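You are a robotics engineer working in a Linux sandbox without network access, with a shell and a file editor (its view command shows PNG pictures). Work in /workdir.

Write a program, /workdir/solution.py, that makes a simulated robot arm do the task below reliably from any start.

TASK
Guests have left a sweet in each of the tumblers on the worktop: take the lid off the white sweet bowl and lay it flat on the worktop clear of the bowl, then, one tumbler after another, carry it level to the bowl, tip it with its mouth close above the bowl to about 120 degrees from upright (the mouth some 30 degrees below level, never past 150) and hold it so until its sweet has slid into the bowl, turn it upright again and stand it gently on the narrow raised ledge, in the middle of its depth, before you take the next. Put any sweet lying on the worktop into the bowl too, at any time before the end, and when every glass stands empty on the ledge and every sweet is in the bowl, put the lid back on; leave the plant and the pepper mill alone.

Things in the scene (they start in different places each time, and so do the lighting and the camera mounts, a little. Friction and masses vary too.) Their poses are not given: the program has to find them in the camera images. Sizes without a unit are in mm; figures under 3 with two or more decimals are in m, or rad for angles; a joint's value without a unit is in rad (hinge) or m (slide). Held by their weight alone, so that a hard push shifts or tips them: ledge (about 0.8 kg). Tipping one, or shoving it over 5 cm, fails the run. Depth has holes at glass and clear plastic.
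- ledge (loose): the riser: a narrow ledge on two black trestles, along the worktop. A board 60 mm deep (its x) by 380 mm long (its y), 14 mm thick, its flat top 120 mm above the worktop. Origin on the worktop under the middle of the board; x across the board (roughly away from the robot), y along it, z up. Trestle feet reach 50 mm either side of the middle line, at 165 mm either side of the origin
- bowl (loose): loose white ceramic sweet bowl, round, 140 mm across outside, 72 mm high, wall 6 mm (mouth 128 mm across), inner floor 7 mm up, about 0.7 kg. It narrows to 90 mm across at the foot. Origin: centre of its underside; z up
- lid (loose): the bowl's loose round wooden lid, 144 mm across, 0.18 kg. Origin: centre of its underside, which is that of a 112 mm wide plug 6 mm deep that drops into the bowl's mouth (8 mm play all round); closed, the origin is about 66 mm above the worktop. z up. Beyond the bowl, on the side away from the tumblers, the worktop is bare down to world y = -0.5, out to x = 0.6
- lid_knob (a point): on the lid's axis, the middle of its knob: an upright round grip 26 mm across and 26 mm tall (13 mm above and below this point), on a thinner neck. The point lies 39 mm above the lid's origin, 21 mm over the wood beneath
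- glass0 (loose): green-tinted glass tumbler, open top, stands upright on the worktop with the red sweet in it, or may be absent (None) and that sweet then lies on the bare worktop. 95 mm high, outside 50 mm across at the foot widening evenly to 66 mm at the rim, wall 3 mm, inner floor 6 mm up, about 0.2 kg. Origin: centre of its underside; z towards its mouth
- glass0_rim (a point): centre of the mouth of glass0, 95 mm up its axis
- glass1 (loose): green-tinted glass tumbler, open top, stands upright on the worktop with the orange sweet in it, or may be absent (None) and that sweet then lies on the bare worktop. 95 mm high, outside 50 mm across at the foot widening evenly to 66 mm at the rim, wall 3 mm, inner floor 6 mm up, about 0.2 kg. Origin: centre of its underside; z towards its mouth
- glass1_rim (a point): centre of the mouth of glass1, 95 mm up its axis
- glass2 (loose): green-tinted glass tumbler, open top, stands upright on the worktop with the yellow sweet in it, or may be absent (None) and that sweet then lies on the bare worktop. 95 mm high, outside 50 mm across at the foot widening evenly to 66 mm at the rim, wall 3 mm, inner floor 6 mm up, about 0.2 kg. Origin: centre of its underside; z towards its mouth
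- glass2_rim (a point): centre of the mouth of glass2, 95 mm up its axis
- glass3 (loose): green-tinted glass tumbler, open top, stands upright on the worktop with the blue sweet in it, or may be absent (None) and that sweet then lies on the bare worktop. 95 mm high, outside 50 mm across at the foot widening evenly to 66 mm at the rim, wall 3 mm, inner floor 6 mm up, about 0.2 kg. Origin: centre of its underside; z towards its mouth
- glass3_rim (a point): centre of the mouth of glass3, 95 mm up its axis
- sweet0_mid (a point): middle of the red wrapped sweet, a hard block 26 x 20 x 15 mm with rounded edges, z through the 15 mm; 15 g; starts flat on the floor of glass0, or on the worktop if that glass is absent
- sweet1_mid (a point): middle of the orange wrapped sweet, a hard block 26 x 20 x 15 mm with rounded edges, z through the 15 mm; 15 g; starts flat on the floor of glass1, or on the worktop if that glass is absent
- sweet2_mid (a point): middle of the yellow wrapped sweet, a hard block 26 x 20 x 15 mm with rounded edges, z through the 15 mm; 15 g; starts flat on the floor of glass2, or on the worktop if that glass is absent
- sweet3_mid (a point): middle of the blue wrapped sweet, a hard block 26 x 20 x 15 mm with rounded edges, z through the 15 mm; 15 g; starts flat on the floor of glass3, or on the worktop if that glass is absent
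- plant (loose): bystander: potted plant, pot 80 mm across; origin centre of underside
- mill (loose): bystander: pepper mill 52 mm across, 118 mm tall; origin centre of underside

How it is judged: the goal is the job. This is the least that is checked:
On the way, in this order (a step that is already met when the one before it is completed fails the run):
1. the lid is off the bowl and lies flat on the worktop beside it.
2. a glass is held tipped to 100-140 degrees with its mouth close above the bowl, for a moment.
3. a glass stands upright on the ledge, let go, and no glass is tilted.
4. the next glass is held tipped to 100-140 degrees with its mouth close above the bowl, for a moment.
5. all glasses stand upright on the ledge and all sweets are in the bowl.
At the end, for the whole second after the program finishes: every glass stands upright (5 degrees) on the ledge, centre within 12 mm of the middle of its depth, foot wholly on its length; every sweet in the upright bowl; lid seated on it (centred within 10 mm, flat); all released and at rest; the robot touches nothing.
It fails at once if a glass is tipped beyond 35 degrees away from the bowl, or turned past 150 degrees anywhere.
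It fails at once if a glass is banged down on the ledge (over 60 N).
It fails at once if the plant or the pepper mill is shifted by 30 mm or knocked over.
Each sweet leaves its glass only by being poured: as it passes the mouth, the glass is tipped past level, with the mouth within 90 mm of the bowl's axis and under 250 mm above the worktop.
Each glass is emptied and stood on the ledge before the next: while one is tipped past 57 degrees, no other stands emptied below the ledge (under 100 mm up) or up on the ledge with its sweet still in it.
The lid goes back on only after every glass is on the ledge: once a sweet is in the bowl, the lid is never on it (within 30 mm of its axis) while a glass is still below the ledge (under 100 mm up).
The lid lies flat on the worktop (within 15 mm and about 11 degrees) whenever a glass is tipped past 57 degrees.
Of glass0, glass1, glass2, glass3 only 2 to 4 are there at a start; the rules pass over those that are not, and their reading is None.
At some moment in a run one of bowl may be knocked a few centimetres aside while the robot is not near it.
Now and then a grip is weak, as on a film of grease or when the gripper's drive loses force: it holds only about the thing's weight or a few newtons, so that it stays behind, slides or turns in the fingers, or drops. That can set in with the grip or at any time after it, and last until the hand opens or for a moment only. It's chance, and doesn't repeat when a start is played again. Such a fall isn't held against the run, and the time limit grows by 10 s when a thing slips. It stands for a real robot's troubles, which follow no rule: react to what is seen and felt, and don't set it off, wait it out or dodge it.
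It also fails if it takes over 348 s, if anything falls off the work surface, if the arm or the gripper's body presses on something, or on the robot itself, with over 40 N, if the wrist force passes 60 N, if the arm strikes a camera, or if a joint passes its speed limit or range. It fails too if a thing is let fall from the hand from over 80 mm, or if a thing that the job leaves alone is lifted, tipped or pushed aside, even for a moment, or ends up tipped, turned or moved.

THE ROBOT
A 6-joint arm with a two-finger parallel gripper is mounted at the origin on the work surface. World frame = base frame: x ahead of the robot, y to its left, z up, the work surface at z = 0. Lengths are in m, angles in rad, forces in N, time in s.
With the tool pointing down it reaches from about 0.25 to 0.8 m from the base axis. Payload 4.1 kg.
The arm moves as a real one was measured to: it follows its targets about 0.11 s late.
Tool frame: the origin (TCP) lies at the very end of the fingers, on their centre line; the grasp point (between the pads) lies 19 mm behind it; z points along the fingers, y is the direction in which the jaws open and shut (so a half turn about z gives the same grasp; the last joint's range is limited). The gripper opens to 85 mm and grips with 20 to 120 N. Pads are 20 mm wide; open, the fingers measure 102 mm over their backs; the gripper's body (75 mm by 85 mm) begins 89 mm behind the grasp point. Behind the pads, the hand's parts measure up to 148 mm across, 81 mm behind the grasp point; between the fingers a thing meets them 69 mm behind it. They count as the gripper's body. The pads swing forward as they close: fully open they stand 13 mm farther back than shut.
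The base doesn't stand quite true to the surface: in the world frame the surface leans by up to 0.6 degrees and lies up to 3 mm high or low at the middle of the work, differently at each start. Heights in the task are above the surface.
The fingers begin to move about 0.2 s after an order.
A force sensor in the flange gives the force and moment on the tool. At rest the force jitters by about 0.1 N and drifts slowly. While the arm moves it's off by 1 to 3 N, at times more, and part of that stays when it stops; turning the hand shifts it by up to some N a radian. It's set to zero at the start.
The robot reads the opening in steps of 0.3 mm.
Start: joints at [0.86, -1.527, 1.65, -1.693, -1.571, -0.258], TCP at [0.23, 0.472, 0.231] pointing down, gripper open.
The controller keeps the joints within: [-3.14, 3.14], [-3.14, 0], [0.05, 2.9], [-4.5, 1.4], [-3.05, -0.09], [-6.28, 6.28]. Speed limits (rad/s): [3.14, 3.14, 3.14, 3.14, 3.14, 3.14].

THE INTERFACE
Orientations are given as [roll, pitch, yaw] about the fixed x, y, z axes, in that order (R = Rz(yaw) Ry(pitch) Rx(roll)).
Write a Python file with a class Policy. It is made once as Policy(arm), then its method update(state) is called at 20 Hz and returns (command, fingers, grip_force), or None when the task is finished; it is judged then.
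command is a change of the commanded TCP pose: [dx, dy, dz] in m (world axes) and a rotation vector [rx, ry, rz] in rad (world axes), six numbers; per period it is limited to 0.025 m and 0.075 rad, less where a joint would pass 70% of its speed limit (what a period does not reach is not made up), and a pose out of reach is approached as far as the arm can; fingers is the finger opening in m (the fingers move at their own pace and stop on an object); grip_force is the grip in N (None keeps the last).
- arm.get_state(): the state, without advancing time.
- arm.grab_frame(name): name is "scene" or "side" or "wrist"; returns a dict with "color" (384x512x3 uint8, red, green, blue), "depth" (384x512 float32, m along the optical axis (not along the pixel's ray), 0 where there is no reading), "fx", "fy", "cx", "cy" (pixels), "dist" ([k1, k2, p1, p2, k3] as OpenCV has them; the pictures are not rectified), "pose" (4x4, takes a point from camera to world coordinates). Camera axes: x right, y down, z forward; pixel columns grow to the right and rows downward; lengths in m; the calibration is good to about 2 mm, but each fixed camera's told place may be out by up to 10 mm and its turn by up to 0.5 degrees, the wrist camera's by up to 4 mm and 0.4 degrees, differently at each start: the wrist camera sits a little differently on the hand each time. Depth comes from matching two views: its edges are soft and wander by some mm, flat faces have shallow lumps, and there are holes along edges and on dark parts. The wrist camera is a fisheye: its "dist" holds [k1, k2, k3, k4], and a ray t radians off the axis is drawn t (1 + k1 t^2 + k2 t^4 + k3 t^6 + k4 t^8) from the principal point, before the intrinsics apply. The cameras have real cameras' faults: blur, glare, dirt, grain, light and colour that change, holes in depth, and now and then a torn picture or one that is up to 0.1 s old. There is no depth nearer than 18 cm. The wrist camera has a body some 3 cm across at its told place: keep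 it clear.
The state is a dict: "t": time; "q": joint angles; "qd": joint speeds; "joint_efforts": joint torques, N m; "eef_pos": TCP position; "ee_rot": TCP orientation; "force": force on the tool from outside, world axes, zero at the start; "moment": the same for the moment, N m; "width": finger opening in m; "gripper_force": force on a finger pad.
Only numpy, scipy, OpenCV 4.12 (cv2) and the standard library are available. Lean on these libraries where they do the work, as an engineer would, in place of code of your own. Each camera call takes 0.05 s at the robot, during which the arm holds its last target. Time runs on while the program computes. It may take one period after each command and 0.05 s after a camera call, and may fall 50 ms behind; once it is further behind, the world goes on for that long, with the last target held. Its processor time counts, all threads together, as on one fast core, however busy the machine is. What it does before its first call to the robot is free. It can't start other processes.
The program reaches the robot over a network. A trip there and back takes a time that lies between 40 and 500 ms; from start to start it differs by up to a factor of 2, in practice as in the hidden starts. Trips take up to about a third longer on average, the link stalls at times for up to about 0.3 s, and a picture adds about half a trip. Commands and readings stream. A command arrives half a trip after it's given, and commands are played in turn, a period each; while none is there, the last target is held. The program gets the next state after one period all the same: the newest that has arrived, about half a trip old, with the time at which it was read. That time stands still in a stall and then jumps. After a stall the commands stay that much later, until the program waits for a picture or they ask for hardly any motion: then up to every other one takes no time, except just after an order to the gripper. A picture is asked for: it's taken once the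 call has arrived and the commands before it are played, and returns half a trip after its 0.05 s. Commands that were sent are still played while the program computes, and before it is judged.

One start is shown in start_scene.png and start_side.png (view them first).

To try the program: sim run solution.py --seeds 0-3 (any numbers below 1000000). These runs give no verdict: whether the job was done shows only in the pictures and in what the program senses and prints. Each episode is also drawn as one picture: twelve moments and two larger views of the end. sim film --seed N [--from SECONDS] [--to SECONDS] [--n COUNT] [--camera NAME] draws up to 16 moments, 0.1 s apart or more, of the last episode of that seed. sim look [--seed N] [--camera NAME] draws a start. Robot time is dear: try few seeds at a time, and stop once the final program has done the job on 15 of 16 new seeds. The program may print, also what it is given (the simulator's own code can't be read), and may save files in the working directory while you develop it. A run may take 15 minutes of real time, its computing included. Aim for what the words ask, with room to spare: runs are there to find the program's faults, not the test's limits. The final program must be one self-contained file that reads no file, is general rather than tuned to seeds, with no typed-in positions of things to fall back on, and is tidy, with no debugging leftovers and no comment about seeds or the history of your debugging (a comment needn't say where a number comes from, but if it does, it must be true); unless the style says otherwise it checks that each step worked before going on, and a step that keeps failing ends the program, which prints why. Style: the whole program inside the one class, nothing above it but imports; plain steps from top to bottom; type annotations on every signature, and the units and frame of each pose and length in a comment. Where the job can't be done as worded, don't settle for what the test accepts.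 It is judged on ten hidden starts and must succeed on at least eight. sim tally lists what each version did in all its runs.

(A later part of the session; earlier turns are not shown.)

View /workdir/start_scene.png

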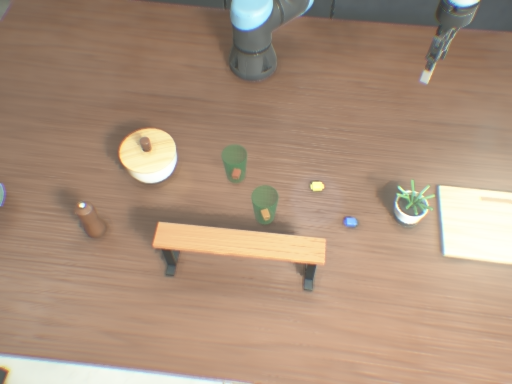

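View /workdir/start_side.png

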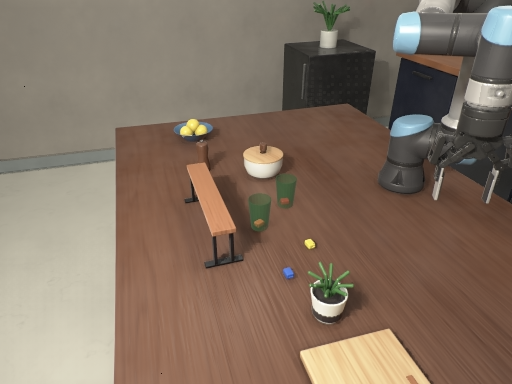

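```bash
cd /workdir; cp solution.py old/v5.py; cat > solution.py <<'E'
from collections.abc import Callable, Generator
from types import SimpleNamespace
from typing import Any

import cv2
import numpy as np
from scipy.optimize import least_squares
from scipy.spatial.transform import Rotation
from scipy.special import expit


class Policy:
    """Pours the sweets from the tumblers into the bowl and stands the tumblers on the ledge.

    Lengths are in m, angles in rad, forces in N and times in s. Positions are in the worktop frame
    (the world frame, tilted and raised so that the worktop is z = 0) unless a comment says otherwise.
    A heading is a direction on the worktop, anticlockwise from x.

    hand pose   [x, y, z, heading, lean] of the grasp point. The jaws are always level; the fingers
                lean from straight down towards the heading, which is the wrist camera's side.
    glass pose  [x, y, z, heading, tilt] of the middle of its axis; the mouth tilts towards the heading.
    lid pose    [x, y, z, heading, tilt] of the middle of its underside; the knob tilts towards the heading.
    hold        [forward, up, lean]: the grasp point from the middle of the held glass, and the hand's
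                lean, all as they are while that glass is upright.
    """

    class Mishap(Exception):
        """A step went wrong and may be tried again."""

    Steps = Generator[tuple, None, Any]  # yields one (command, fingers, force) each period
    View = SimpleNamespace  # one picture with its calibrated pose and its points

    # The things: heights above their own undersides, and radii.
    GLASS_MIDDLE, FOOT_RADIUS, RIM_RADIUS = 0.0475, 0.025, 0.033
    BOWL_HEIGHT, BOWL_RADIUS = 0.072, 0.070
    LID_TOP, LID_KNOB, LID_RADIUS = 0.018, 0.039, 0.072
    LID_SEAT = 0.066  # height of the lid's underside on the bowl
    LEDGE_HEIGHT = 0.120
    SWEETS = 4

    # The robot.
    PERIOD = 0.05
    TIP = 0.019  # from the grasp point on to the TCP
    CAMERA = 0.073  # from the tool's axis to the wrist camera
    OPEN = 0.085

    # How the things are handled.
    GRIP = 24.0  # light, so that the fingers do not squeeze a tapered glass out
    HOLD = np.array([0.004, 0.0, np.radians(52)])
    KNOB_GRASP = LID_KNOB + 0.006  # keeps the fingertips off the wood
    POUR, STEEP_POUR = np.radians([122, 132])  # a tipped glass sags back a few degrees in the pads
    POUR_HEADING = np.radians(-105)  # the hand ends up over the bare worktop beyond the bowl
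    LEFT, RIGHT = np.pi / 2, -np.pi / 2

    # Plan views of the arm's reach: rows run along x and columns along y.
    CELL = 0.002
    CORNER = np.array([0.1, -0.6])
    GRID = np.stack(np.mgrid[:375, :600], -1) * CELL + CORNER

    def __init__(self, arm: Any) -> None:
        self.arm = arm
        self.state = arm.get_state()
        self.worktop = np.eye(4)  # takes a point from the worktop frame to the world frame
        self.shift = {name: np.zeros(2) for name in ("scene", "side", "wrist")}  # x, y; the wrist's at heading 0
        self.rays = {}  # per camera: each pixel's ray at unit depth, camera frame

        self.sent = (np.array(self.state["eef_pos"]), Rotation.from_euler("xyz", self.state["ee_rot"]))  # TCP, world
        self.hand = np.r_[self.sent[0] + [0, 0, self.TIP], self.state["ee_rot"][2], 0.0]  # commanded hand pose
        self.fingers = self.OPEN
        self.hold = None  # the hold, while a glass is in the hand
        self.least_width = 0.0  # the held thing is gone when the fingers close further than this
        self.slipped = False  # whether the present grip has been weak at any time

        self.bowl = np.zeros(2)  # x, y
        self.ledge = np.zeros(3)  # x, y of its middle, and the heading across it away from the robot
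        self.lid = None  # lid pose, once it is off the bowl
        self.clutter = np.zeros((0, 4))  # bystanders, as cylinders [x, y, radius, height]
        self.waiting, self.finished = [], []  # glass poses: untouched, and done with on the ledge
        self.vacated = []  # glass poses where the taken glasses stood, with the heading they were taken at
        self.glass = None  # last known pose of the glass being dealt with
        self.poured = False  # whether that glass has been poured out
        self.colour_before = 0.0  # area of sweets to be seen in the bowl before that glass, m^2
        self.steps = self.job()

    def update(self, state: dict) -> tuple | None:
        self.state = state
        try:
            return next(self.steps, None)
        except (self.Mishap, RuntimeError) as reason:
            self.say(f"stopped: {reason}")
            return None

    def say(self, text: str) -> None:
        print(f"{self.state['t']:6.1f} s  {text}")

    # ------------------------------------------------------------------ the job

    def job(self) -> Steps:
        yield from self.persist("survey the worktop", self.survey)
        yield from self.persist("feel for the worktop", self.feel_worktop)
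        yield from self.persist("take the lid off", self.take_lid_off)
        for place in self.ledge_places(len(self.waiting)):
            yield from self.persist("empty a glass and stand it on the ledge", lambda: self.deal_with_glass(place))
        yield from self.persist("gather the loose sweets", self.gather_sweets, tries=7)
        yield from self.persist("put the lid back on", self.put_lid_on)

    def persist(self, what: str, step: Callable[[], Steps], tries: int = 5) -> Steps:
        """Run a step until it works. Every step starts by looking at how things stand."""
        for _ in range(tries):
            try:
                yield from step()
                self.say(f"done: {what}")
                return
            except self.Mishap as mishap:
                self.say(f"mishap: {mishap}")
        raise RuntimeError(f"could not {what} in {tries} tries")

    def survey(self) -> Steps:
        """Find the things, and take the errors out of the cameras' told places."""
        self.worktop, self.shift = np.eye(4), {name: np.zeros(2) for name in self.shift}
        if self.waiting:
            yield from self.hover(self.waiting[-1][:2] + [-0.2, 0.25], self.LEFT)
        fixed = {name: self.grab(name) for name in ("scene", "side")}
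        scene = self.level(fixed["scene"])
        self.ledge = self.find_ledge(scene)
        lid_before = self.find_lid(scene, np.zeros(2), 0.8, self.LID_SEAT)[:2]
        self.bowl, self.clutter = lid_before, self.find_clutter(scene, lid_before)
        self.waiting = self.find_standing_glasses(scene)

        # The wrist camera's error turns with the hand, so it cancels between views half a turn apart.
        frames = []
        for target, heading, short in ((self.ledge, self.LEFT, 0.05), (self.ledge, self.RIGHT, 0.05)):
            yield from self.hover(target, heading, short=short)
            frames.append(self.grab("wrist"))
        for headings in ((self.RIGHT, self.LEFT), (self.LEFT, self.RIGHT)):
            pair = {}
            for heading in headings:
                yield from self.hover(self.bowl, heading)
                pair[heading] = self.grab("wrist")
            self.bowl = self.find_lid(self.look("scene"), lid_before, 0.2, self.LID_SEAT)[:2]
            if np.linalg.norm(self.bowl - lid_before) < 0.005:
                break
            self.say("the bowl has moved")
            lid_before = self.bowl
        *slopes, self.worktop[2, 3] = np.mean([self.worktop_plane(f) for f in frames + list(pair.values())], axis=0)
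        self.worktop[:3, :3] = self.levelling(slopes).T
        left, right = (self.find_lid(self.level(pair[h]), self.bowl, 0.2, self.LID_SEAT)[:2] for h in (self.LEFT, self.RIGHT))
        self.shift["wrist"] = self.turned(self.RIGHT, 0).apply([*(right - left) / 2, 0])[:2]
        self.bowl = (left + right) / 2
        over_ledge = [self.level(frame) for frame in frames]
        self.ledge = np.mean([self.find_ledge(view) for view in over_ledge], axis=0)

        # Each fixed camera is shifted until it sees the glasses where the wrist camera does.
        for name, frame in fixed.items():
            views, gaps, weights = (over_ledge[0], self.level(frame)), [], []
            for glass in self.waiting:
                (true, misfit), (seen, other_misfit) = (self.fit_glass([v], [glass], (0, 1), glass) for v in views)
                gaps.append(true[:2] - seen[:2])
                weights.append((misfit + other_misfit) ** -2)
            self.shift[name] = np.average(gaps, axis=0, weights=weights)
        if np.linalg.norm(self.shift["wrist"]) > 0.012 or np.linalg.norm(self.shift["scene"]) > 0.028:
            raise self.Mishap("the cameras do not agree")
        self.clutter[:, :2] += self.shift["scene"]
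        self.waiting = self.find_standing_glasses(self.level(fixed["scene"]))
        self.say(f"found {len(self.waiting)} glasses")

    def feel_worktop(self) -> Steps:
        """Touch the bare worktop, whose height the cameras give only to a few mm."""
        self.fingers = 0.0
        yield from self.travel([*self.lid_spot(), self.TIP + 0.003, self.LEFT, 0], lowest=0.14)
        if not (yield from self.touch_down(0.014)):
            raise self.Mishap("felt no worktop")
        self.worktop[2, 3] += self.hand[2] - self.TIP
        self.hand[2] = self.TIP
        yield from self.rise(0.03)

    # ------------------------------------------------------------------ the lid

    def take_lid_off(self) -> Steps:
        yield from self.lift_lid()
        self.bowl = self.find_bowl([self.look("scene"), self.look("side")]) if self.slipped else self.bowl
        yield from self.lower_lid(self.lid_spot(), 0.0)
        self.bowl = self.find_bowl([self.look("scene")])
        if self.lid[2] > 0.004 or self.lid[4] > np.radians(3) or np.linalg.norm(self.lid[:2] - self.bowl) < 0.15:
            raise self.Mishap("the lid does not lie flat and clear of the bowl")

    def put_lid_on(self) -> Steps:
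        yield from self.lift_lid()
        yield from self.move([*self.bowl - [0, 0.15], *self.hand[2:]])
        self.bowl = self.find_bowl([self.look("wrist")])
        yield from self.lower_lid(self.bowl, self.LID_SEAT)
        if abs(self.lid[2] - self.LID_SEAT) > 0.004 or self.lid[4] > np.radians(1.4):
            raise self.Mishap("the lid is not seated")

    def lift_lid(self) -> Steps:
        """Take the lid by its knob, however it lies, and hold it flat a little above the bowl's rim."""
        self.fingers = 0.06
        for _ in range(3):
            expected = np.r_[self.bowl, self.LID_SEAT] if self.lid is None else self.lid[:3]
            yield from self.hover(expected, self.LEFT, height=expected[2] + 0.12)
            lid = self.find_lid(self.look("wrist"), expected[:2], 0.22, 0.0)
            if self.lid is None:
                self.bowl = lid[:2]
            else:
                self.lid = lid
            if np.linalg.norm(lid[:2] - expected[:2]) < 0.025:
                break
        knob = lid[:3] + self.turned(*lid[3:]).apply([0, 0, self.KNOB_GRASP])
        if lid[4] < np.radians(2):
            grasp = np.r_[knob, self.LEFT, 0]
        else:
            headings = (lid[3] + np.array([0, np.pi]) + np.pi / 2) % (2 * np.pi) - np.pi / 2
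            grasps = np.r_[knob, headings[0], -lid[4]], np.r_[knob, headings[1], lid[4]]
            grasp = max(grasps, key=lambda pose: min(self.clearance(pose, self.obstacles(lid=False)), 0.01) - 0.001 * abs(pose[3]))
        above = grasp - np.r_[self.tool_rotation(grasp).apply([0, 0, 0.045]), 0, 0]
        yield from self.travel(above, settle=False)
        yield from self.move(grasp)
        self.lid = lid
        yield from self.grasp("lid", 0.016, 0.032)
        carry = self.LID_SEAT + self.KNOB_GRASP + 0.02
        yield from self.move([*grasp[:2], carry + self.LID_RADIUS * np.sin(lid[4]), *grasp[3:]])
        if self.weak():
            yield from self.move(grasp + [0, 0, 0.003, 0, 0])
            yield from self.release(0.06)
            raise self.Mishap("the grip on the lid is weak")
        yield from self.move([*grasp[:2], carry, self.LEFT, 0], settle=False)

    def lower_lid(self, spot: np.ndarray, height: float) -> Steps:
        """Set the held lid down over x, y with its underside at this height, let go and see how it lies."""
        yield from self.move([*spot, *self.hand[2:]], settle=False)
        margin = 0.02 if self.slipped and not self.weak() else 0.009 if height else 0.003
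        yield from self.move([*spot, height + self.KNOB_GRASP + margin, *self.hand[3:]])
        if not self.weak():
            yield from self.touch_down(margin + 0.005)
        yield from self.release(0.06)
        self.lid = np.r_[spot, height, 0, 0]
        yield from self.rise(height + 0.12)
        yield from self.hover(spot, self.LEFT, height=height + 0.12)
        self.lid = self.find_lid(self.look("wrist"), spot, 0.22, 0.0)

    def lid_spot(self) -> np.ndarray:
        """The freest x, y for the lid beyond the bowl, on the side away from the glasses."""
        things = self.obstacles(lid=False)
        spots = [self.bowl + 0.21 * self.towards(self.RIGHT + turn) for turn in np.linspace(-0.7, 0.3, 11)]
        return max(spots, key=lambda spot: min((np.hypot(*(things[:, :2] - spot).T) - things[:, 2]).min(), 0.13)
                   - 0.01 * abs(spot[0] - self.bowl[0]))

    # ------------------------------------------------------------------ the glasses

    def deal_with_glass(self, place: np.ndarray) -> Steps:
        self.fingers = self.OPEN
        if self.glass is None:
            self.choose_glass()
        else:
            yield from self.find_glass_again()
        yield from self.pick_glass()
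        if not self.poured:
            yield from self.pour()
        yield from self.stand_on_ledge(place)
        yield from self.inspect_glass(place)
        self.finished.append(self.glass)
        self.glass, self.poured = None, False

    def ledge_places(self, count: int) -> list[np.ndarray]:
        """Glass poses spaced along the ledge's middle line, the end away from the bowl first."""
        steps = (0.097 if count == 4 else 0.11) * ((count - 1) / 2 - np.arange(count))
        return [np.r_[self.ledge[:2] + step * self.towards(self.ledge[2] + self.LEFT),
                      self.LEDGE_HEIGHT + self.GLASS_MIDDLE, self.ledge[2], 0] for step in steps]

    def choose_glass(self) -> None:
        """Next comes the glass nearest the bowl among those the hand has room at."""
        scene = self.look("scene")
        self.bowl = self.find_bowl([scene])
        self.colour_before = self.colour_in_bowl(scene)
        options = [self.best_approach(glass) for glass in self.waiting]
        best = np.argmax([worth - 0.01 * np.linalg.norm(glass[:2] - self.bowl) for worth, glass in options])
        self.glass = self.fit_glass([scene], [options[best][1]], (0, 1), self.waiting[best])[0]
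        self.vacated.append(self.glass)
        del self.waiting[best]

    def best_approach(self, glass: np.ndarray) -> tuple[float, np.ndarray]:
        """The upright glass's pose with the best heading to take it at, and what that heading is worth."""
        things = self.obstacles(without=glass)
        poses = [np.r_[glass[:3], heading, 0] for heading in np.radians(np.arange(-130, 131, 10))]
        worths = [min(self.clearance(self.hand_for(pose, self.HOLD), things), 0.035)
                  - 0.004 * abs(pose[3] - self.POUR_HEADING) for pose in poses]
        return max(worths), poses[np.argmax(worths)]

    def pick_glass(self) -> Steps:
        grasp = self.hand_for(self.glass, self.HOLD)
        if self.clearance(grasp, self.obstacles(without=self.glass)) < -0.002:
            raise self.Mishap("there is no room for the hand at the glass")
        yield from self.travel(grasp, lowest=grasp[2] + 0.10)
        yield from self.grasp("glass", 0.045, 0.068)
        self.hold = self.HOLD
        yield from self.move(grasp + [0, 0, 0.012, 0, 0])
        if not self.measure_hold():
            yield from self.set_down(self.glass)
            raise self.Mishap("the glass slipped as it was lifted")

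    def pour(self) -> Steps:
        yield from self.travel(self.pouring(self.pour_heading(), 0))
        if not self.measure_hold():
            yield from self.set_aside("the glass slipped on the way to the bowl")
        heading = self.pour_heading()
        yield from self.move(self.pouring(heading, 0), settle=False)

        # Tip, and hold until the sweet shows in the bowl; if it does not, hold it somewhat steeper.
        yield from self.tip(heading, self.POUR)
        for tilt in (self.POUR, self.POUR, self.STEEP_POUR):
            if self.weak():
                break
            yield from self.tip(heading, tilt)
            yield from self.settle()
            yield from self.wait(0.6)
            self.poured = True
            if self.colour_in_bowl(self.look("scene")) > self.colour_before + 0.00012:
                self.say("the sweet is in the bowl")
                break
        yield from self.tip(heading, 0.0)
        yield from self.settle()
        if not self.measure_hold() or not self.poured:
            yield from self.set_aside("the glass slipped over the bowl")

    def tip(self, heading: float, tilt: float) -> Steps:
        """Turn the glass over the bowl to this tilt; tipping further stops short if the grip goes weak."""
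        start = self.held_glass()[4]
        if abs(tilt - start) > 0.001:
            yield from self.follow(lambda s: self.pouring(heading, start + s * (tilt - start)), 2 * np.sqrt(abs(tilt - start)),
                                   until=lambda: tilt > start and self.weak())

    def pouring(self, heading: float, tilt: float) -> np.ndarray:
        """The hand pose with the glass at this tilt just above the bowl, its lip a little short of the bowl's axis."""
        lip, heel = self.turned(heading, tilt).apply([[self.RIM_RADIUS, 0, self.GLASS_MIDDLE], [self.FOOT_RADIUS, 0, -self.GLASS_MIDDLE]])
        lowest = -0.004 * np.logaddexp(-lip[2] / 0.004, -heel[2] / 0.004)
        gap = 0.016 * expit((np.radians(100) - tilt) / np.radians(5))
        middle = self.bowl - 0.02 * self.towards(heading) - lip[:2]
        return self.hand_for(np.r_[middle, self.BOWL_HEIGHT + gap - lowest, heading, tilt], self.hold)

    def pour_heading(self) -> float:
        things = self.obstacles(without=self.glass)
        headings = self.POUR_HEADING + np.radians(np.arange(-30, 31, 10))
        tilts = np.r_[0, 0.7, 1.4, self.STEEP_POUR]
        gaps = np.array([min(self.clearance(self.pouring(h, tilt), things) for tilt in tilts) for h in headings])
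        if gaps.max() < 0:
            raise RuntimeError("there is no room to tip the glass")
        return headings[np.argmax(np.minimum(gaps, 0.025) - 0.01 * abs(headings - self.POUR_HEADING))]

    def stand_on_ledge(self, place: np.ndarray) -> Steps:
        above = place + [0, 0, 0.022, 0, 0]
        yield from self.travel(self.hand_for(above - [*0.09 * self.towards(place[3]), 0, 0, 0], self.hold), settle=False)
        yield from self.move(self.hand_for(above, self.hold))
        self.measure_hold()
        yield from self.set_down(place)

    def set_down(self, place: np.ndarray) -> Steps:
        """Lower the held glass gently into this pose, let go and draw the hand back along its fingers."""
        yield from self.move(self.hand_for(place + [0, 0, 0.005, 0, 0], self.hold))
        yield from self.touch_down(0.008 if self.weak() else 0.016)
        yield from self.release(0.076)
        self.glass = place
        yield from self.move(self.hand - np.r_[self.tool_rotation(self.hand).apply([0, 0, 0.10]), 0, 0], settle=False)

    def set_aside(self, reason: str) -> Steps:
        """Stand the held glass on the nearest free place that a glass has left, to take it afresh."""
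        things = self.obstacles(without=self.glass)
        place = max(self.vacated, key=lambda pose: min(self.clearance(self.hand_for(pose, self.hold), things, True), 0.005)
                    - 0.001 * np.linalg.norm(pose[:2] - self.hand[:2]))
        yield from self.travel(self.hand_for(place + [0, 0, 0.02, 0, 0], self.hold))
        self.measure_hold()
        yield from self.set_down(place)
        raise self.Mishap(reason)

    def measure_hold(self) -> bool:
        """See where the bowl is and how the glass sits in the hand; returns whether the grip is fit to go on with."""
        views = [self.look("scene"), self.look("side")]
        if np.linalg.norm(self.hand[:2] - self.bowl) < 0.15:
            self.bowl = self.find_bowl(views)
        turns = np.radians(np.arange(-75, 76, 15) if self.slipped else [-15, 0, 15])
        guesses = [self.held_glass() + [0, 0, 0, 0, turn] for turn in turns]
        glass, misfit = self.fit_glass(views, guesses, (0, 1, 2, 4), self.glass)
        forward, _, up = self.turned(*glass[3:]).inv().apply(self.hand[:3] - glass[:3])
        self.hold = np.array([forward, up, np.clip(self.hand[4] + glass[4], -0.5, 1.35)])
        self.slipped = self.weak()
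        return bool(np.all(abs(self.hold - self.HOLD) < [0.014, 0.014, np.radians(16)])) and not self.slipped

    def held_glass(self) -> np.ndarray:
        heading, tilt = self.hand[3], self.hold[2] - self.hand[4]
        return np.r_[self.hand[:3] - self.turned(heading, tilt).apply([self.hold[0], 0, self.hold[1]]), heading, tilt]

    def hand_for(self, glass: np.ndarray, hold: np.ndarray) -> np.ndarray:
        """The hand pose that has this hold on a glass in this pose."""
        return np.r_[glass[:3] + self.turned(*glass[3:]).apply([hold[0], 0, hold[1]]), glass[3], hold[2] - glass[4]]

    def inspect_glass(self, place: np.ndarray) -> Steps:
        """Check that the glass stands in the middle of the ledge and, looking down into it, that it is empty."""
        yield from self.hover(place, self.ledge[2], height=0.26)
        self.glass, misfit = self.fit_glass([self.look("scene")], [place], (0, 1), self.glass)
        across, along = self.on_ledge(self.glass[:3]) - self.on_ledge(place[:3])
        points = self.look("wrist").points.reshape(-1, 3)
        floor = points[np.hypot(*(points[:, :2] - self.glass[:2]).T) < 0.02, 2] - self.LEDGE_HEIGHT
        if np.count_nonzero((floor > 0.015) & (floor < 0.04)) > 15:
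            self.poured = False
            raise self.Mishap("the sweet is still in the glass")
        if misfit > 0.06 or abs(across) > 0.008 or abs(along) > 0.012:
            raise self.Mishap("the glass does not stand in its place on the ledge")

    def find_glass_again(self) -> Steps:
        """After a mishap: find the glass in hand wherever it has come to rest, and stand it up if it has fallen over."""
        yield from self.rise(0.27)
        yield from self.wait(1.0)
        rough = self.find_stray_glass(self.look("scene"), self.look("side"))
        self.glass = np.r_[rough, 0, 0]
        yield from self.hover(rough, 0.0, height=0.27)
        views = [self.look(name) for name in ("scene", "side", "wrist")]
        self.bowl = self.find_bowl(views[:2])
        guesses = [np.r_[rough, heading, tilt] for heading in np.linspace(-np.pi, np.pi, 12, endpoint=False)
                   for tilt in np.radians([5, 45, 85, 125])]
        glass, misfit = self.fit_glass(views, guesses, (0, 1, 2, 3, 4), self.glass)
        if misfit > 0.15:
            raise self.Mishap("the glass is not to be seen clearly")
        if abs(glass[4]) < np.radians(15):
            floors = np.array([0.0, self.LEDGE_HEIGHT]) + self.GLASS_MIDDLE
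            floor = floors[np.argmin(abs(floors - glass[2]))]
            if np.linalg.norm(glass[:2] - self.bowl) > self.BOWL_RADIUS:
                glass = self.fit_glass(views, [np.r_[glass[:2], floor, 0, 0]], (0, 1), self.glass)[0]
            self.glass = glass
            self.glass = self.best_approach(glass)[1]
        else:
            self.glass = glass
            yield from self.right_glass()

    def right_glass(self) -> Steps:
        """Take the fallen glass across its axis, turn it upright and set it aside."""
        x, y, z, heading, tilt = self.glass
        heading = (heading + np.pi * (tilt < 0) + np.pi) % (2 * np.pi) - np.pi
        glass = np.r_[x, y, max(z, 0.028), heading, abs(tilt)]
        self.fingers = 0.078
        things = self.obstacles(without=self.glass)
        holds = [np.r_[0, 0, lean] for lean in np.radians([55, 65, 75, 45, 30])]
        hold = max(holds, key=lambda hold: min(self.clearance(self.hand_for(glass, hold), things), 0.01))
        grasp = self.hand_for(glass, hold)
        if self.clearance(grasp, things) < -0.004:
            raise self.Mishap("there is no room for the hand at the fallen glass")
        yield from self.travel(grasp, lowest=z + 0.10)
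        yield from self.grasp("glass", 0.045, 0.068)
        self.hold = hold
        yield from self.set_aside("the glass had fallen over")

    # ------------------------------------------------------------------ the loose sweets

    def gather_sweets(self) -> Steps:
        """Search the glasses' places and the bowl's surroundings, and put every sweet there into the bowl."""
        self.fingers = 0.045
        middle = self.ledge[:2] - 0.2 * self.towards(self.ledge[2])
        outlooks = [(middle + [0, 0.22], self.RIGHT), (self.bowl, self.RIGHT), (self.bowl, self.LEFT), (middle, self.LEFT)]
        for number, (target, heading) in enumerate(outlooks):
            yield from self.hover(target, heading, height=0.2)
            view = self.look("wrist")
            sweets = self.find_sweets(view)
            for sweet in sorted(sweets, key=lambda sweet: -sweet[1]):
                yield from self.fetch_sweet(sweet)
            if number > 0:
                if sweets or number == 3:
                    yield from self.hover(self.bowl, heading, height=0.2)
                    view = self.look("wrist")
                self.bowl = self.find_bowl([view])
                if self.count_in_bowl(view) >= self.SWEETS:
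                    return
        raise self.Mishap("a sweet is missing from the bowl")

    def fetch_sweet(self, sweet: np.ndarray) -> Steps:
        """Put the sweet near [x, y, heading] into the bowl."""
        yield from self.hover(sweet, self.RIGHT, height=0.1)
        near = [found for found in self.find_sweets(self.look("wrist")) if np.linalg.norm(found[:2] - sweet[:2]) < 0.025]
        if not near:
            return
        things = self.obstacles()
        headings = (near[0][2] + np.arange(4) * np.pi / 2 + np.pi) % (2 * np.pi) - np.pi
        worths = [min(self.clearance(np.r_[near[0][:2], self.TIP + 0.003, heading, 0], things), 0.02)
                  - 0.004 * (turns % 2) - 0.001 * abs(heading - self.RIGHT) for turns, heading in enumerate(headings)]
        grasp = np.r_[near[0][:2], self.TIP + 0.003, headings[np.argmax(worths)], 0]
        if self.clearance(grasp, things) < -0.002:
            raise self.Mishap("there is no room for the hand at a sweet")
        yield from self.travel(grasp, lowest=0.06)
        yield from self.grasp("sweet", 0.008, 0.036)
        yield from self.travel([*self.bowl, 0.11, self.RIGHT, 0])
        self.bowl = self.find_bowl([self.look("scene"), self.look("side")])
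        yield from self.move([*self.bowl, 0.11, self.RIGHT, 0], settle=False)
        yield from self.move([*self.bowl, 0.062, self.RIGHT, 0])
        yield from self.release(0.045)
        yield from self.rise(0.11)

    # ------------------------------------------------------------------ keeping clear

    def obstacles(self, without: np.ndarray | None = None, lid: bool = True) -> np.ndarray:
        """What stands on the worktop, and the robot's base, as upright cylinders [x, y, radius, height]."""
        along = self.towards(self.ledge[2] + self.LEFT)
        rows = [[*self.ledge[:2] + s * along, 0.032, self.LEDGE_HEIGHT] for s in np.linspace(-0.17, 0.17, 18)]
        rows += [[*self.bowl + 0.067 * self.towards(h), 0.004, self.BOWL_HEIGHT] for h in np.linspace(0, 2 * np.pi, 30)]
        rows += [[*glass[:2], self.RIM_RADIUS, glass[2] + self.GLASS_MIDDLE] for glass in self.glasses(without)]
        rows += [[0, 0, 0.09, 0.24]]
        if lid:
            x, y, z = np.r_[self.bowl, self.LID_SEAT] if self.lid is None else self.lid[:3]
            rows += [[x, y, self.LID_RADIUS, z + self.LID_TOP], [x, y, 0.013, z + self.LID_KNOB + 0.013]]
        return np.vstack([rows, self.clutter])

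    def glasses(self, without: np.ndarray | None) -> list[np.ndarray]:
        """Poses of the glasses that are not in the hand, but for this one."""
        loose = [self.glass] if self.glass is not None and self.hold is None else []
        return [glass for glass in self.waiting + self.finished + loose if glass is not without]

    def arm_pose(self, hand: np.ndarray) -> tuple[np.ndarray, np.ndarray]:
        """The joint angles for a hand pose, and the places of the three wrist joints (a UR5e's link lengths)."""
        x, _, z = self.tool_rotation(hand).as_matrix().T
        upper_arm, forearm = 0.425, 0.3922
        third = hand[:3] - 0.289 * z
        pan = np.arctan2(third[1], third[0]) - np.arcsin(min(0.1333 / np.hypot(*third[:2]), 1))
        out, across = np.r_[self.towards(pan), 0], np.r_[self.towards(pan + self.LEFT), 0]
        link = np.cross(z, across) / np.linalg.norm(np.cross(z, across))
        second = third - 0.0997 * link
        first = second - 0.1333 * across
        reach, height = first @ out, first[2] - 0.1625
        elbow = np.arccos(np.clip((reach ** 2 + height ** 2 - upper_arm ** 2 - forearm ** 2) / (2 * upper_arm * forearm), -1, 1))
        shoulder = -np.arctan2(height, reach) - np.arctan2(forearm * np.sin(elbow), upper_arm + forearm * np.cos(elbow))
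        pitch = -np.pi / 2 - np.arctan2(link[2], link @ out) - shoulder - elbow
        joints = np.array([pan, shoulder, elbow, pitch, -np.arccos(z @ across), np.arctan2(x @ np.cross(z, link), x @ link)])
        return joints, np.array([first, second, third])

    def clearance(self, hand: np.ndarray, things: np.ndarray, with_load: bool = False) -> float:
        """Least gap between the things and the hand or wrist; -1 where the arm cannot take the pose with ease."""
        joints, wrist = self.arm_pose(hand)
        if not (0.4 < joints[2] < 2.6 and -4.1 < joints[3] < 1.0 and -2.8 < joints[4] < -0.35):
            return -1.0
        # Spheres [x, y, z, radius] that cover the hand and its load, in the tool's axes from the grasp point.
        half = max(self.fingers, self.state["width"] if self.least_width else 0) / 2
        fingers = (half + 0.002, 0.008, 0.011), (half + 0.003, -0.02, 0.012), (half + 0.009, -0.05, 0.016), (0.055, -0.081, 0.021)
        spheres = [[0, side * y, z, radius] for side in (-1, 1) for y, z, radius in fingers]
        spheres += [[0, 0, z, 0.046] for z in (-0.115, -0.15, -0.19, -0.23)] + [[self.CAMERA, 0, -0.17, 0.025]]
        if with_load and self.hold is not None:
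            spheres += [[up * np.sin(self.hold[2]), 0, -up * np.cos(self.hold[2]), 0.034] for up in np.array([-0.02, 0.02]) - self.hold[1]]
        spheres = np.array(spheres)
        centres = np.vstack([hand[:3] + self.tool_rotation(hand).apply(spheres[:, :3]), wrist])
        radii = np.r_[spheres[:, 3], 0.065, 0.065, 0.065]
        aside = np.linalg.norm(centres[:, None, :2] - things[:, :2], axis=-1) - things[:, 2]
        gaps = np.hypot(aside.clip(0), (centres[:, 2:] - things[:, 3]).clip(0)) - radii[:, None]
        return float(min(gaps.min(), (centres[:, 2] - radii)[radii > 0.04].min(), centres[12, 2] - radii[12]))

    # ------------------------------------------------------------------ moving

    @staticmethod
    def towards(heading: float) -> np.ndarray:
        return np.array([np.cos(heading), np.sin(heading)])

    @staticmethod
    def turned(heading: float, tilt: float) -> Rotation:
        return Rotation.from_euler("ZY", [heading, tilt])

    @staticmethod
    def tool_rotation(hand: np.ndarray) -> Rotation:
        return Rotation.from_euler("ZYX", [hand[3], -hand[4], np.pi])

    def step(self, hand: np.ndarray) -> tuple:
        """One period's order, which takes the commanded pose to this hand pose; it also watches the grip."""
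        if self.least_width:
            self.slipped |= self.weak()
            if self.state["width"] < self.least_width:
                self.least_width, self.hold = 0.0, None
                raise self.Mishap("the thing in the hand has slipped out")
        self.hand = np.array(hand, float)
        turn = self.tool_rotation(hand)
        position = self.worktop[:3] @ np.r_[hand[:3] + turn.apply([0, 0, self.TIP]), 1]  # TCP, world
        turn = Rotation.from_matrix(self.worktop[:3, :3]) * turn
        command = np.r_[position - self.sent[0], (turn * self.sent[1].inv()).as_rotvec()]
        self.sent = (position, turn)
        return command, self.fingers, self.GRIP

    def wait(self, seconds: float) -> Steps:
        for _ in range(round(seconds / self.PERIOD)):
            yield self.step(self.hand)

    def follow(self, path: Callable[[float], np.ndarray], seconds: float, until: Callable[[], bool] = bool) -> Steps:
        """Run along the hand poses path(0..1), starting and ending softly, slowly enough for every joint."""
        joints = np.unwrap([self.arm_pose(path(s))[0] for s in np.linspace(0, 1, 13)], axis=0)
        seconds = max(seconds, 12 * abs(np.diff(joints, axis=0)).max())
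        for phase in np.linspace(0, np.pi, int(seconds / self.PERIOD) + 2)[1:]:
            if until():
                return
            yield self.step(path((1 - np.cos(phase)) / 2))

    def move(self, goal: np.ndarray | list, settle: bool = True) -> Steps:
        """Go straight to a hand pose."""
        start, change = self.hand, goal - self.hand
        distance, angle = np.linalg.norm(change[:3]), np.linalg.norm(change[3:])
        seconds = max(distance / 0.22, np.sqrt(distance / 0.17), angle / 0.85, np.sqrt(angle / 0.85))
        if seconds > 0.02:
            yield from self.follow(lambda s: start + s * change, seconds)
        if settle:
            yield from self.settle()

    def rise(self, height: float) -> Steps:
        yield from self.move([*self.hand[:2], max(height, self.hand[2]), *self.hand[3:]], settle=False)

    def travel(self, goal: np.ndarray | list, lowest: float = 0.0, settle: bool = True) -> Steps:
        """Go up, across and down to a hand pose, crossing at the lowest height that is well clear of everything."""
        things = self.obstacles()
        line = np.linspace(self.hand, goal, 4 + int(np.linalg.norm((goal - self.hand) * [30, 30, 0, 4, 4])))
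        for height in np.arange(max(lowest, goal[2], min(self.hand[2], goal[2] + 0.15)), 0.45, 0.012):
            if all(self.clearance(np.r_[pose[:2], height, pose[3:]], things, True) > 0.014 for pose in line):
                break
        else:
            raise RuntimeError("there is no clear way for the arm")
        yield from self.rise(height)
        yield from self.move([*goal[:2], height, *goal[3:]], settle=False)
        yield from self.move(goal, settle)

    def hover(self, target: np.ndarray, heading: float, height: float = 0.24, short: float = 0.0) -> Steps:
        """With the fingers pointing down, bring the wrist camera over the target's x, y, or this far short of it."""
        yield from self.travel([*target[:2] - (self.CAMERA + short) * self.towards(heading), height, heading, 0])

    def settle(self) -> Steps:
        """Wait until the arm is at rest on its target."""
        for _ in range(70):
            yield self.step(self.hand)
            if np.linalg.norm(self.state["eef_pos"] - self.sent[0]) < 0.0013 and np.abs(self.state["qd"]).max() < 0.02:
                return
        raise RuntimeError("the arm did not reach its target")

    def touch_down(self, reach: float) -> Steps:
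        """Lower the hand by at most this much until it feels support; returns whether it did.

        The command is kept only a little below the measured height, so that however late the
        readings come the push stays small. A hand leaning on a glass gives more than an upright one.
        """
        yield from self.wait(0.15)
        free, sag, bottom = self.state["force"][2], self.state["eef_pos"][2] - self.sent[0][2], self.hand[2] - reach
        most, keep = (0.0007, 0.0) if self.hold is None else (0.0014, 0.0005)
        for _ in range(500):
            lead = self.state["eef_pos"][2] - self.sent[0][2] - sag
            if self.state["force"][2] - free > 3.5:
                yield self.step(self.hand + [0, 0, lead - keep, 0, 0])
                return True
            if self.hand[2] < bottom and lead < most / 2:
                break
            yield self.step(self.hand - [0, 0, 0.0002 * (lead < most and self.hand[2] >= bottom), 0, 0])
        return False

    def work_fingers(self, opening: float) -> Steps:
        """Order an opening and wait until the fingers have got there or have stopped on something."""
        self.fingers = opening
        start = width = self.state["width"]
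        since = self.state["t"]
        for _ in range(70):
            yield self.step(self.hand)
            if abs(self.state["width"] - width) > 0.0005:
                since, width = self.state["t"], self.state["width"]
            if abs(width - opening) < 0.001 or (abs(width - start) > 0.003 and self.state["t"] - since > 0.25):
                return

    def grasp(self, what: str, least: float, most: float) -> Steps:
        """Close the fingers on a thing that should hold them between these widths, and hold them firmly."""
        opening = self.fingers
        yield from self.work_fingers(0.0)
        if not least < self.state["width"] < most or self.weak():
            yield from self.work_fingers(opening)
            raise self.Mishap(f"no firm grip on the {what}")
        self.least_width, self.slipped = least, False

    def release(self, opening: float) -> Steps:
        self.least_width, self.hold = 0.0, None
        yield from self.work_fingers(opening)

    def weak(self) -> bool:
        return self.state["gripper_force"] < 0.65 * self.GRIP

    # ------------------------------------------------------------------ pictures

    def look(self, name: str) -> View:
        return self.level(self.grab(name))

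    def grab(self, name: str) -> dict:
        """A picture with its points in the camera frame (NaN where there is no depth)."""
        frame = dict(self.arm.grab_frame(name), name=name, heading=self.hand[3])
        frame["matrix"] = np.array([[frame["fx"], 0, frame["cx"]], [0, frame["fy"], frame["cy"]], [0, 0, 1]])
        frame["lens"] = cv2.fisheye if name == "wrist" else cv2
        if name not in self.rays:
            rows, columns = np.indices(frame["depth"].shape, float)
            rays = frame["lens"].undistortPoints(np.dstack([columns, rows]).reshape(-1, 1, 2), frame["matrix"], frame["dist"])
            rays = np.dstack([rays.reshape(*rows.shape, 2), np.ones_like(rows)]).astype(np.float32)
            rays[np.hypot(columns - frame["cx"], rows - frame["cy"]) > 1.25 * frame["fx"]] = np.nan  # the fisheye's edge
            self.rays[name] = rays
        frame["rays"] = self.rays[name]
        frame["points"] = frame["rays"] * np.where(frame["depth"] > 0, frame["depth"], np.nan)[..., None]
        return frame

    def level(self, frame: dict) -> View:
        """Put a picture in the worktop frame; the camera's tilt and height come from the worktop it shows."""
        plane, told = self.worktop_plane(frame), frame["pose"]
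        pose = np.linalg.inv(self.worktop) @ told
        pose[:3, :3] = self.levelling(plane[:2]) @ told[:3, :3]
        pose[2, 3] = told[2, 3] - plane @ [*told[:2, 3], 1]
        pose[:3, 3] += self.turned(frame["heading"] * (frame["name"] == "wrist"), 0).apply([*self.shift[frame["name"]], 0])
        holes = cv2.morphologyEx(np.uint8(frame["depth"] == 0), cv2.MORPH_OPEN, self.disc(7))
        return SimpleNamespace(**frame | {"pose": pose, "points": cv2.transform(frame["points"], pose[:3]), "holes": holes})

    def worktop_plane(self, frame: dict) -> np.ndarray:
        """The plane of the worktop within the arm's reach in the world frame, going by the camera's told pose."""
        points = cv2.transform(frame["points"][::3, ::3], frame["pose"][:3]).reshape(-1, 3)
        x, y, z = points.T
        near = (abs(z) < 0.03) & (x > 0.2) & (abs(y) < 0.5) & (np.hypot(x, y) < 0.8)
        if frame["name"] == "wrist":
            near &= np.hypot(x - frame["pose"][0, 3], y - frame["pose"][1, 3]) < 0.35
        return self.fit_plane(points[near])

    @staticmethod
    def fit_plane(points: np.ndarray) -> np.ndarray:
        """[a, b, c] of the plane z = a x + b y + c that most of the points lie on."""
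        terms, keep = np.c_[points[:, :2], np.ones(len(points))], np.ones(len(points), bool)
        for _ in range(5):
            plane = np.linalg.lstsq(terms[keep], points[keep, 2])[0]
            errors = abs(points[:, 2] - terms @ plane)
            keep = errors <= 3 * np.median(errors)
        return plane

    @staticmethod
    def levelling(slopes: np.ndarray | list) -> np.ndarray:
        """The rotation matrix that makes a plane with these slopes level."""
        return Rotation.align_vectors([[0, 0, 1]], [[-slopes[0], -slopes[1], 1]])[0].as_matrix()

    def plan_view(self, view: View, image: np.ndarray, height: float) -> np.ndarray:
        """Lay an image of this view onto GRID at this height."""
        x, y, z = np.r_[self.CORNER, height] - view.pose[:3, 3]
        to_ray = view.pose[:3, :3].T @ [[0, self.CELL, x], [self.CELL, 0, y], [0, 0, z]]
        maps = view.lens.initUndistortRectifyMap(
            view.matrix, view.dist, np.eye(3), np.linalg.inv(to_ray), self.GRID.shape[1::-1], cv2.CV_32FC1)
        return cv2.remap(image.astype(np.float32), *maps, cv2.INTER_LINEAR)

    @staticmethod
    def disc(pixels: int) -> np.ndarray:
        return cv2.getStructuringElement(cv2.MORPH_ELLIPSE, (pixels, pixels))

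    def disc_mean(self, plan: np.ndarray, radius: float) -> np.ndarray:
        disc = self.disc(2 * round(radius / self.CELL) + 1)
        return cv2.filter2D(plan, -1, disc / disc.sum())

    def peak(self, score: np.ndarray) -> np.ndarray:
        return self.GRID[np.unravel_index(score.argmax(), score.shape)]

    def within(self, centre: np.ndarray, radius: float) -> np.ndarray:
        return np.hypot(self.GRID[..., 0] - centre[0], self.GRID[..., 1] - centre[1]) < radius

    def on_ledge(self, points: np.ndarray) -> np.ndarray:
        """The points' [across, along] from the middle of the ledge."""
        return (points[..., :2] - self.ledge[:2]) @ np.c_[self.towards(self.ledge[2]), self.towards(self.ledge[2] + self.LEFT)]

    # ------------------------------------------------------------------ finding the things

    def find_ledge(self, view: View) -> np.ndarray:
        """[x, y, heading] of the ledge: the largest patch at the height of its board."""
        top = np.uint8(self.plan_view(view, abs(view.points[..., 2] - self.LEDGE_HEIGHT) < 0.012, self.LEDGE_HEIGHT) > 0.5)
        top = cv2.morphologyEx(cv2.morphologyEx(top, cv2.MORPH_CLOSE, np.ones((5, 5))), cv2.MORPH_OPEN, np.ones((7, 7)))
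        count, labels, stats, _ = cv2.connectedComponentsWithStats(top)
        if count < 2:
            raise self.Mishap("the ledge is not to be seen")
        board = self.GRID[labels == 1 + stats[1:, cv2.CC_STAT_AREA].argmax()]
        middle = board.mean(axis=0)
        along = np.linalg.svd(board - middle, full_matrices=False)[2][0]
        along *= np.sign(along[1])
        ends = np.percentile((board - middle) @ along, [0.5, 99.5])
        if not 0.34 < np.ptp(ends) < 0.40:
            raise self.Mishap("the ledge is not to be seen whole")
        return np.r_[middle + along * ends.mean(), np.arctan2(-along[0], along[1])]

    def find_lid(self, view: View, near: np.ndarray, reach: float, lowest: float) -> np.ndarray:
        """Pose of the lid, a smooth disc somewhere within reach of x, y with its underside no lower than this."""
        x, y, z = np.nan_to_num(view.points).transpose(2, 0, 1)
        raised = (z > lowest + 0.011) & (z < 0.13) & (np.hypot(x - near[0], y - near[1]) < reach)
        raised &= (abs(self.on_ledge(view.points)) > [0.04, 0.2]).any(axis=-1) | (z < 0.1)
        heights = self.plan_view(view, z, 0.05)
        smooth = np.hypot(*np.gradient(cv2.GaussianBlur(heights, None, 1.5), self.CELL)) < 1.0
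        score = self.disc_mean(self.plan_view(view, raised, 0.05) * smooth, 0.06)
        if score.max() < 0.4:
            raise self.Mishap("the lid is not to be seen")
        eye, ray = view.pose[:3, 3], np.r_[self.peak(score), 0.05] - view.pose[:3, 3]
        centre = (eye + ray * (np.median(heights[self.within(self.peak(score), 0.05)]) - eye[2]) / ray[2])[:2]
        points = view.points[raised]
        for _ in range(3):
            distance = np.hypot(*(points[:, :2] - centre).T)
            plane = self.fit_plane(points[(distance > 0.025) & (distance < 0.055)])
            wood = points[(abs(points[:, 2] - points[:, :2] @ plane[:2] - plane[2]) < 0.007) & (distance < 0.083)]
            outline = cv2.moments(cv2.convexHull(np.float32(1000 * wood[:, :2])))  # mm
            centre = np.array([outline["m10"], outline["m01"]]) / outline["m00"] / 1000
        slant = np.arctan2(-plane[1], -plane[0]), np.arctan(np.hypot(*plane[:2]))
        return np.r_[np.r_[centre, plane @ [*centre, 1]] - self.turned(*slant).apply([0, 0, self.LID_TOP]), slant]

    def find_bowl(self, views: list[View]) -> np.ndarray:
        """x, y of the open bowl, by fitting its wall to the points around its last known place."""
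        points, eyes = [], []
        for view in views:
            cloud = view.points.reshape(-1, 3)
            cloud = cloud[(cloud[:, 2] > 0.03) & (cloud[:, 2] < 0.075)]
            points.append(cloud[np.hypot(*(cloud[:, :2] - self.bowl).T) < 0.16])
            eyes.append(np.tile(view.pose[:2, 3], (len(points[-1]), 1)))
        points, eyes = np.vstack(points), np.vstack(eyes)
        wall = np.interp(points[:, 2], [0.024, 0.04, self.BOWL_HEIGHT], [0.061, 0.065, 0.067])  # radius at mid-wall

        def off_wall(centre: np.ndarray) -> np.ndarray:
            outward = points[:, :2] - centre
            outer_face = ((eyes - points[:, :2]) * outward).sum(axis=1) > 0
            return np.hypot(*outward.T) - wall - np.where(outer_face, 0.003, -0.003)

        guesses = self.bowl + np.mgrid[-6:7, -6:7].reshape(2, -1).T * 0.012
        support = [np.count_nonzero(abs(off_wall(guess)) < 0.007) for guess in guesses]
        if max(support) < 200:
            self.say("the bowl is hidden; keeping its last known place")
            return self.bowl
        centre = least_squares(off_wall, guesses[np.argmax(support)], loss="cauchy", f_scale=0.003).x
        if np.linalg.norm(centre - self.bowl) > 0.012:
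            self.say("the bowl has moved")
        return centre

    def bowl_colours(self, view: View) -> np.ndarray:
        """Hues (degrees) of the cells of the bowl's mouth through which something strongly coloured shows."""
        mouth = self.within(self.bowl, 0.058)
        colours = self.plan_view(view, cv2.GaussianBlur(view.color, None, 0.8), self.BOWL_HEIGHT)[mouth]
        deep = self.plan_view(view, view.points[..., 2] < self.BOWL_HEIGHT, self.BOWL_HEIGHT)[mouth] > 0.3
        white = np.percentile(colours, 75, axis=0) + 1
        hue, saturation, value = cv2.cvtColor(np.float32(colours / white)[None], cv2.COLOR_RGB2HSV)[0].T
        return hue[deep & (saturation > 0.3) & (value > 0.25) & ((hue < 75) | (hue > 190))]

    def colour_in_bowl(self, view: View) -> float:
        """The area of sweets to be seen in the bowl, m^2."""
        return len(self.bowl_colours(view)) * self.CELL ** 2

    def count_in_bowl(self, view: View) -> int:
        """How many sweets a view from above shows in the bowl, going by their colours and by their bulk."""
        hues = (self.bowl_colours(view) + 60) % 360 - 60
        colours = np.count_nonzero(np.histogram(hues, [-60, 12, 45, 75, 300])[0] > 12)  # red, orange, yellow, blue
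        heights = self.plan_view(view, np.nan_to_num(view.points[..., 2]), 0.02)
        radii = np.hypot(*(self.GRID - self.bowl).transpose(2, 0, 1))
        above_floor = (heights - np.interp(radii, [0.044, 0.052, 0.056], [0.007, 0.013, 0.019]))[radii < 0.056]
        bulk = above_floor[above_floor > 0.005].sum() * self.CELL ** 2
        return max(colours, round(bulk / (0.026 * 0.020 * 0.015)))

    def find_sweets(self, view: View) -> list[np.ndarray]:
        """[x, y, heading of the long side] of each sweet-sized bump on the worktop below the wrist camera."""
        seen = self.disc_mean(self.plan_view(view, np.isfinite(view.points[..., 2]), 0.012), 0.004)
        heights = self.disc_mean(self.plan_view(view, np.nan_to_num(view.points[..., 2]), 0.012), 0.004) / (seen + 0.05)
        _, labels, stats, _ = cv2.connectedComponentsWithStats(np.uint8(heights > 0.0075))
        things, sweets = self.obstacles(), []
        for label in np.flatnonzero((stats[:, cv2.CC_STAT_AREA] > 55) & (stats[:, cv2.CC_STAT_AREA] < 260)):
            patch = self.GRID[labels == label]
            middle = patch.mean(axis=0)
            fits = 0.011 < heights[labels == label].max() < 0.03 and np.hypot(*(patch - middle).T).max() < 0.028
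            free = (np.hypot(*(things[:, :2] - middle).T) > things[:, 2]).all() and np.linalg.norm(middle - self.bowl) > self.BOWL_RADIUS
            trestle = (abs(abs(self.on_ledge(middle)) - [0, 0.165]) < [0.06, 0.02]).all()
            if fits and free and not trestle and np.linalg.norm(middle - view.pose[:2, 3]) < 0.36:
                long_side = np.linalg.svd(patch - middle, full_matrices=False)[2][0]
                sweets.append(np.r_[middle, np.arctan2(long_side[1], long_side[0])])
        return sweets

    def find_clutter(self, view: View, bowl: np.ndarray) -> np.ndarray:
        """Whatever stands on the worktop besides the ledge and the bowl at x, y, as cylinders [x, y, radius, height]."""
        points = view.points.reshape(-1, 3)
        points = points[(points[:, 2] > 0.022) & (points[:, 2] < 0.21) & (points[:, 0] > 0.25) & (np.hypot(*points[:, :2].T) < 0.95)]
        points = points[(np.hypot(*(points[:, :2] - bowl).T) > 0.13) & (abs(self.on_ledge(points)) > [0.11, 0.24]).any(axis=1)]
        points = points[np.argsort(-points[:, 2])]
        points = points[np.unique(np.round(points[:, :2] / 0.02), axis=0, return_index=True)[1]]
        return np.c_[points[:, :2], np.full(len(points), 0.015), points[:, 2]]

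    def find_standing_glasses(self, view: View) -> list[np.ndarray]:
        """Poses of the glasses standing on the worktop: each leaves a hole of its own shape in the depth."""
        score = (self.disc_mean(self.plan_view(view, view.holes, 0.0), self.FOOT_RADIUS)
                 + self.disc_mean(self.plan_view(view, view.holes, 2 * self.GLASS_MIDDLE), self.RIM_RADIUS)) / 2
        score[self.within(np.zeros(2), 0.3)] = 0
        found = []
        while score.max() > 0.8:
            found.append(np.r_[self.peak(score), self.GLASS_MIDDLE, 0, 0])
            score[self.within(found[-1], 0.07)] = 0
        if not 2 <= len(found) <= self.SWEETS:
            raise self.Mishap(f"saw {len(found)} glasses")
        return sorted(found, key=lambda glass: glass[1])

    def find_stray_glass(self, scene: View, side: View) -> np.ndarray:
        """Rough x, y, z of a glass-sized depth hole that none of the other glasses accounts for."""
        strays = []
        for view in (scene, side):
            holes = view.holes > 0
            for other in self.glasses(self.glass):
                holes[holes] = self.outside_glass(view, other, view.rays[holes, :2]) > 0.003
            strays.append(holes)
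        heights = [0.03, self.GLASS_MIDDLE, 0.07, self.LEDGE_HEIGHT + self.GLASS_MIDDLE]
        scores = [self.disc_mean(self.plan_view(scene, strays[0], z) + 0.5 * self.plan_view(side, strays[1], z), 0.034) for z in heights]
        scores[-1][(abs(self.on_ledge(self.GRID)) > [0.035, 0.19]).any(axis=-1)] = 0
        for score in scores:
            score[self.within(np.zeros(2), 0.25)] = 0
        best = np.argmax([score.max() for score in scores])
        if scores[best].max() < 0.4:
            raise self.Mishap("the glass is not to be seen")
        return np.r_[self.peak(scores[best]), heights[best]]

    def outside_glass(self, view: View, glass: np.ndarray, rays: np.ndarray) -> np.ndarray:
        """How far each ray (x, y at unit depth, camera frame) passes outside the outline of a glass in this pose."""
        ring = np.c_[self.towards(np.linspace(0, 2 * np.pi, 20, endpoint=False)).T, np.zeros(20)]
        shape = np.r_[self.FOOT_RADIUS * ring - [0, 0, self.GLASS_MIDDLE], self.RIM_RADIUS * ring + [0, 0, self.GLASS_MIDDLE]]
        points = (self.turned(*glass[3:]).apply(shape) + glass[:3] - view.pose[:3, 3]) @ view.pose[:3, :3]
        flat = points[:, :2] / points[:, 2:]
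        corners = flat[cv2.convexHull(np.float32(flat), returnPoints=False)[:, 0]]
        normals = (np.roll(corners, -1, axis=0) - corners) @ [[0, -1], [1, 0]]
        normals /= np.linalg.norm(normals, axis=1, keepdims=True)
        return (rays @ normals.T - (normals * corners).sum(axis=1)).max(axis=1) * points[:, 2].mean()

    def fit_glass(self, views: list[View], guesses: list[np.ndarray], free: tuple, known: np.ndarray) -> tuple[np.ndarray, float]:
        """Fit the free entries of a glass pose to the depth holes, starting from the best of the guesses.

        `known` is the pose this glass is listed under. Returns the pose and the misfit, from 0 to 1.
        """
        evidence = []
        for view in views:
            middle = (guesses[0][:3] - view.pose[:3, 3]) @ view.pose[:3, :3]
            near = np.hypot(*(view.rays[..., :2] - middle[:2] / middle[2]).transpose(2, 0, 1)) < 0.08 / middle[2]
            rays, hole = view.rays[near, :2], view.holes[near] > 0
            behind = (view.points[near, 2] < max(0.01, guesses[0][2] - 0.06)) | (view.depth[near] > middle[2] + 0.05)
            for other in self.glasses(known):
                hole &= self.outside_glass(view, other, rays) > 0.004
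            evidence.append((view, rays[hole | behind], hole[hole | behind]))

        def misses(glass: np.ndarray, softness: float) -> np.ndarray:
            return np.concatenate([expit(-self.outside_glass(view, glass, rays) / softness) - hole for view, rays, hole in evidence])

        units, fits = np.diag([0.01, 0.01, 0.01, 0.2, 0.2])[list(free)], []
        for guess in sorted(guesses, key=lambda glass: np.sum(misses(glass, 0.004) ** 2))[:1 + len(guesses) // 10]:
            change = np.zeros(len(free))
            for softness in (0.004, 0.001):
                change = least_squares(lambda c: np.r_[misses(guess + c @ units, softness), c], change,
                                       bounds=(-3, 3), method="dogbox", ftol=1e-3, max_nfev=12).x
            fits.append((guess + change @ units, float(np.mean(misses(guess + change @ units, 0.001) ** 2))))
        return min(fits, key=lambda fit: fit[1])
E
cat > devtail.py <<'E'

import pickle as _pk, time as _tm, traceback as _tb, os as _os
_P=Policy
class Policy(_P):
    def __init__(s,arm):
        s._fr=[];s._log=[]; super().__init__(arm)
    def grab(s,name):
        f=super().grab(name)
        s._fr.append(dict(frame={k:v for k,v in f.items() if k in('color','depth','fx','fy','cx','cy','dist','pose')},name=name,t=s.state['t'],hand=s.hand.copy(),width=s.state['width'],
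            attrs=_pk.dumps({k:getattr(s,k) for k in('worktop','shift','hold','bowl','lid','ledge','waiting','finished','glass','clutter','slipped','vacated','fingers','least_width')})))
        return f
    def measure_hold(s):
        r=super().measure_hold(); s.say(f"   hold {s.hold[0]*1e3:.1f} {s.hold[1]*1e3:.1f} {np.degrees(s.hold[2]):.1f} mis {s._m:.3f} w {s.state['width']*1e3:.1f} f {s.state['gripper_force']:.1f} {r}"); return r
    def fit_glass(s,*a):
        r=super().fit_glass(*a); s._m=r[1]
        if len(a[2])==5: s.say(f"   stray {np.round(r[0],3)} {r[1]:.3f}")
        return r
    def touch_down(s,reach):
        z=s.hand[2]; r=yield from super().touch_down(reach); s.say(f"   touch {r} after {(z-s.hand[2])*1e3:.1f}"); return r
    def inspect_glass(s,place):
        try: yield from super().inspect_glass(place)
        finally: s.say(f"   placed {np.round((s.on_ledge(s.glass[:3])-s.on_ledge(place[:3]))*1e3,1)} mis {s._m:.3f}")
    def pick_glass(s):
        s.say(f"   pick {np.round(s.glass,3)} gap {s.clearance(s.hand_for(s.glass,s.HOLD),s.obstacles(without=s.glass)):.3f}"); yield from super().pick_glass()
    def count_in_bowl(s,v):
        r=super().count_in_bowl(v); s.say(f"   count {r} {np.histogram((s.bowl_colours(v)+60)%360-60,[-60,12,45,75,300])[0]}"); return r
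    def lower_lid(s,spot,h):
        yield from super().lower_lid(spot,h); s.say(f"   lid {np.round((s.lid[:3]-[*spot,h])*1e3,1)} {np.degrees(s.lid[4]):.2f}")
    def update(s,st):
        s._log.append(dict(st,hand=s.hand.copy(),fingers=s.fingers))
        try: r=super().update(st)
        except Exception: print(_tb.format_exc()); r=None
        if r is None or st['t']>335:
            fn=f'd/run_{int(_tm.time()*100)%100000000}'; print(fn,{k:np.round(v*1e3,1) for k,v in s.shift.items()}); _pk.dump(s._log,open(fn+'.log','wb'))
            for i in range(0,len(s._fr),30): _pk.dump(s._fr[i:i+30],open(f'{fn}.{i:03d}.fr','wb'))
            return None
        return r
E
cat > off.py <<'E'
import pickle,glob,numpy as np,cv2,solution
class Arm:
    def __init__(s,st): s.st=st; s.f=None
    def get_state(s): return s.st
    def grab_frame(s,n): return s.f
def raw(fn):
    fn=fn.replace('.log',''); return sum([pickle.load(open(f,'rb')) for f in sorted(glob.glob(fn+'.*.fr'))],[]),pickle.load(open(fn+'.log','rb'))
def load(fn):
    fr,log=raw(fn); P=solution.Policy(Arm(log[0])); return P,fr,log
def at(P,r):
    for k,v in pickle.loads(r['attrs']).items(): setattr(P,k,v)
    P.hand=r['hand']; P.arm.f=r['frame']; P.state=dict(P.state,t=r['t'],width=r['width']); return P.look(r['name'])
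E
sed -i "s/fr,log=pickle.load(open(sys.argv\[1\],'rb'))/from off import raw; fr,log=raw(sys.argv[1])/" show.py lg.py; rm -f d/run*; rm old/run*; df -h . | tail -1; sh dev.sh 5-7
```

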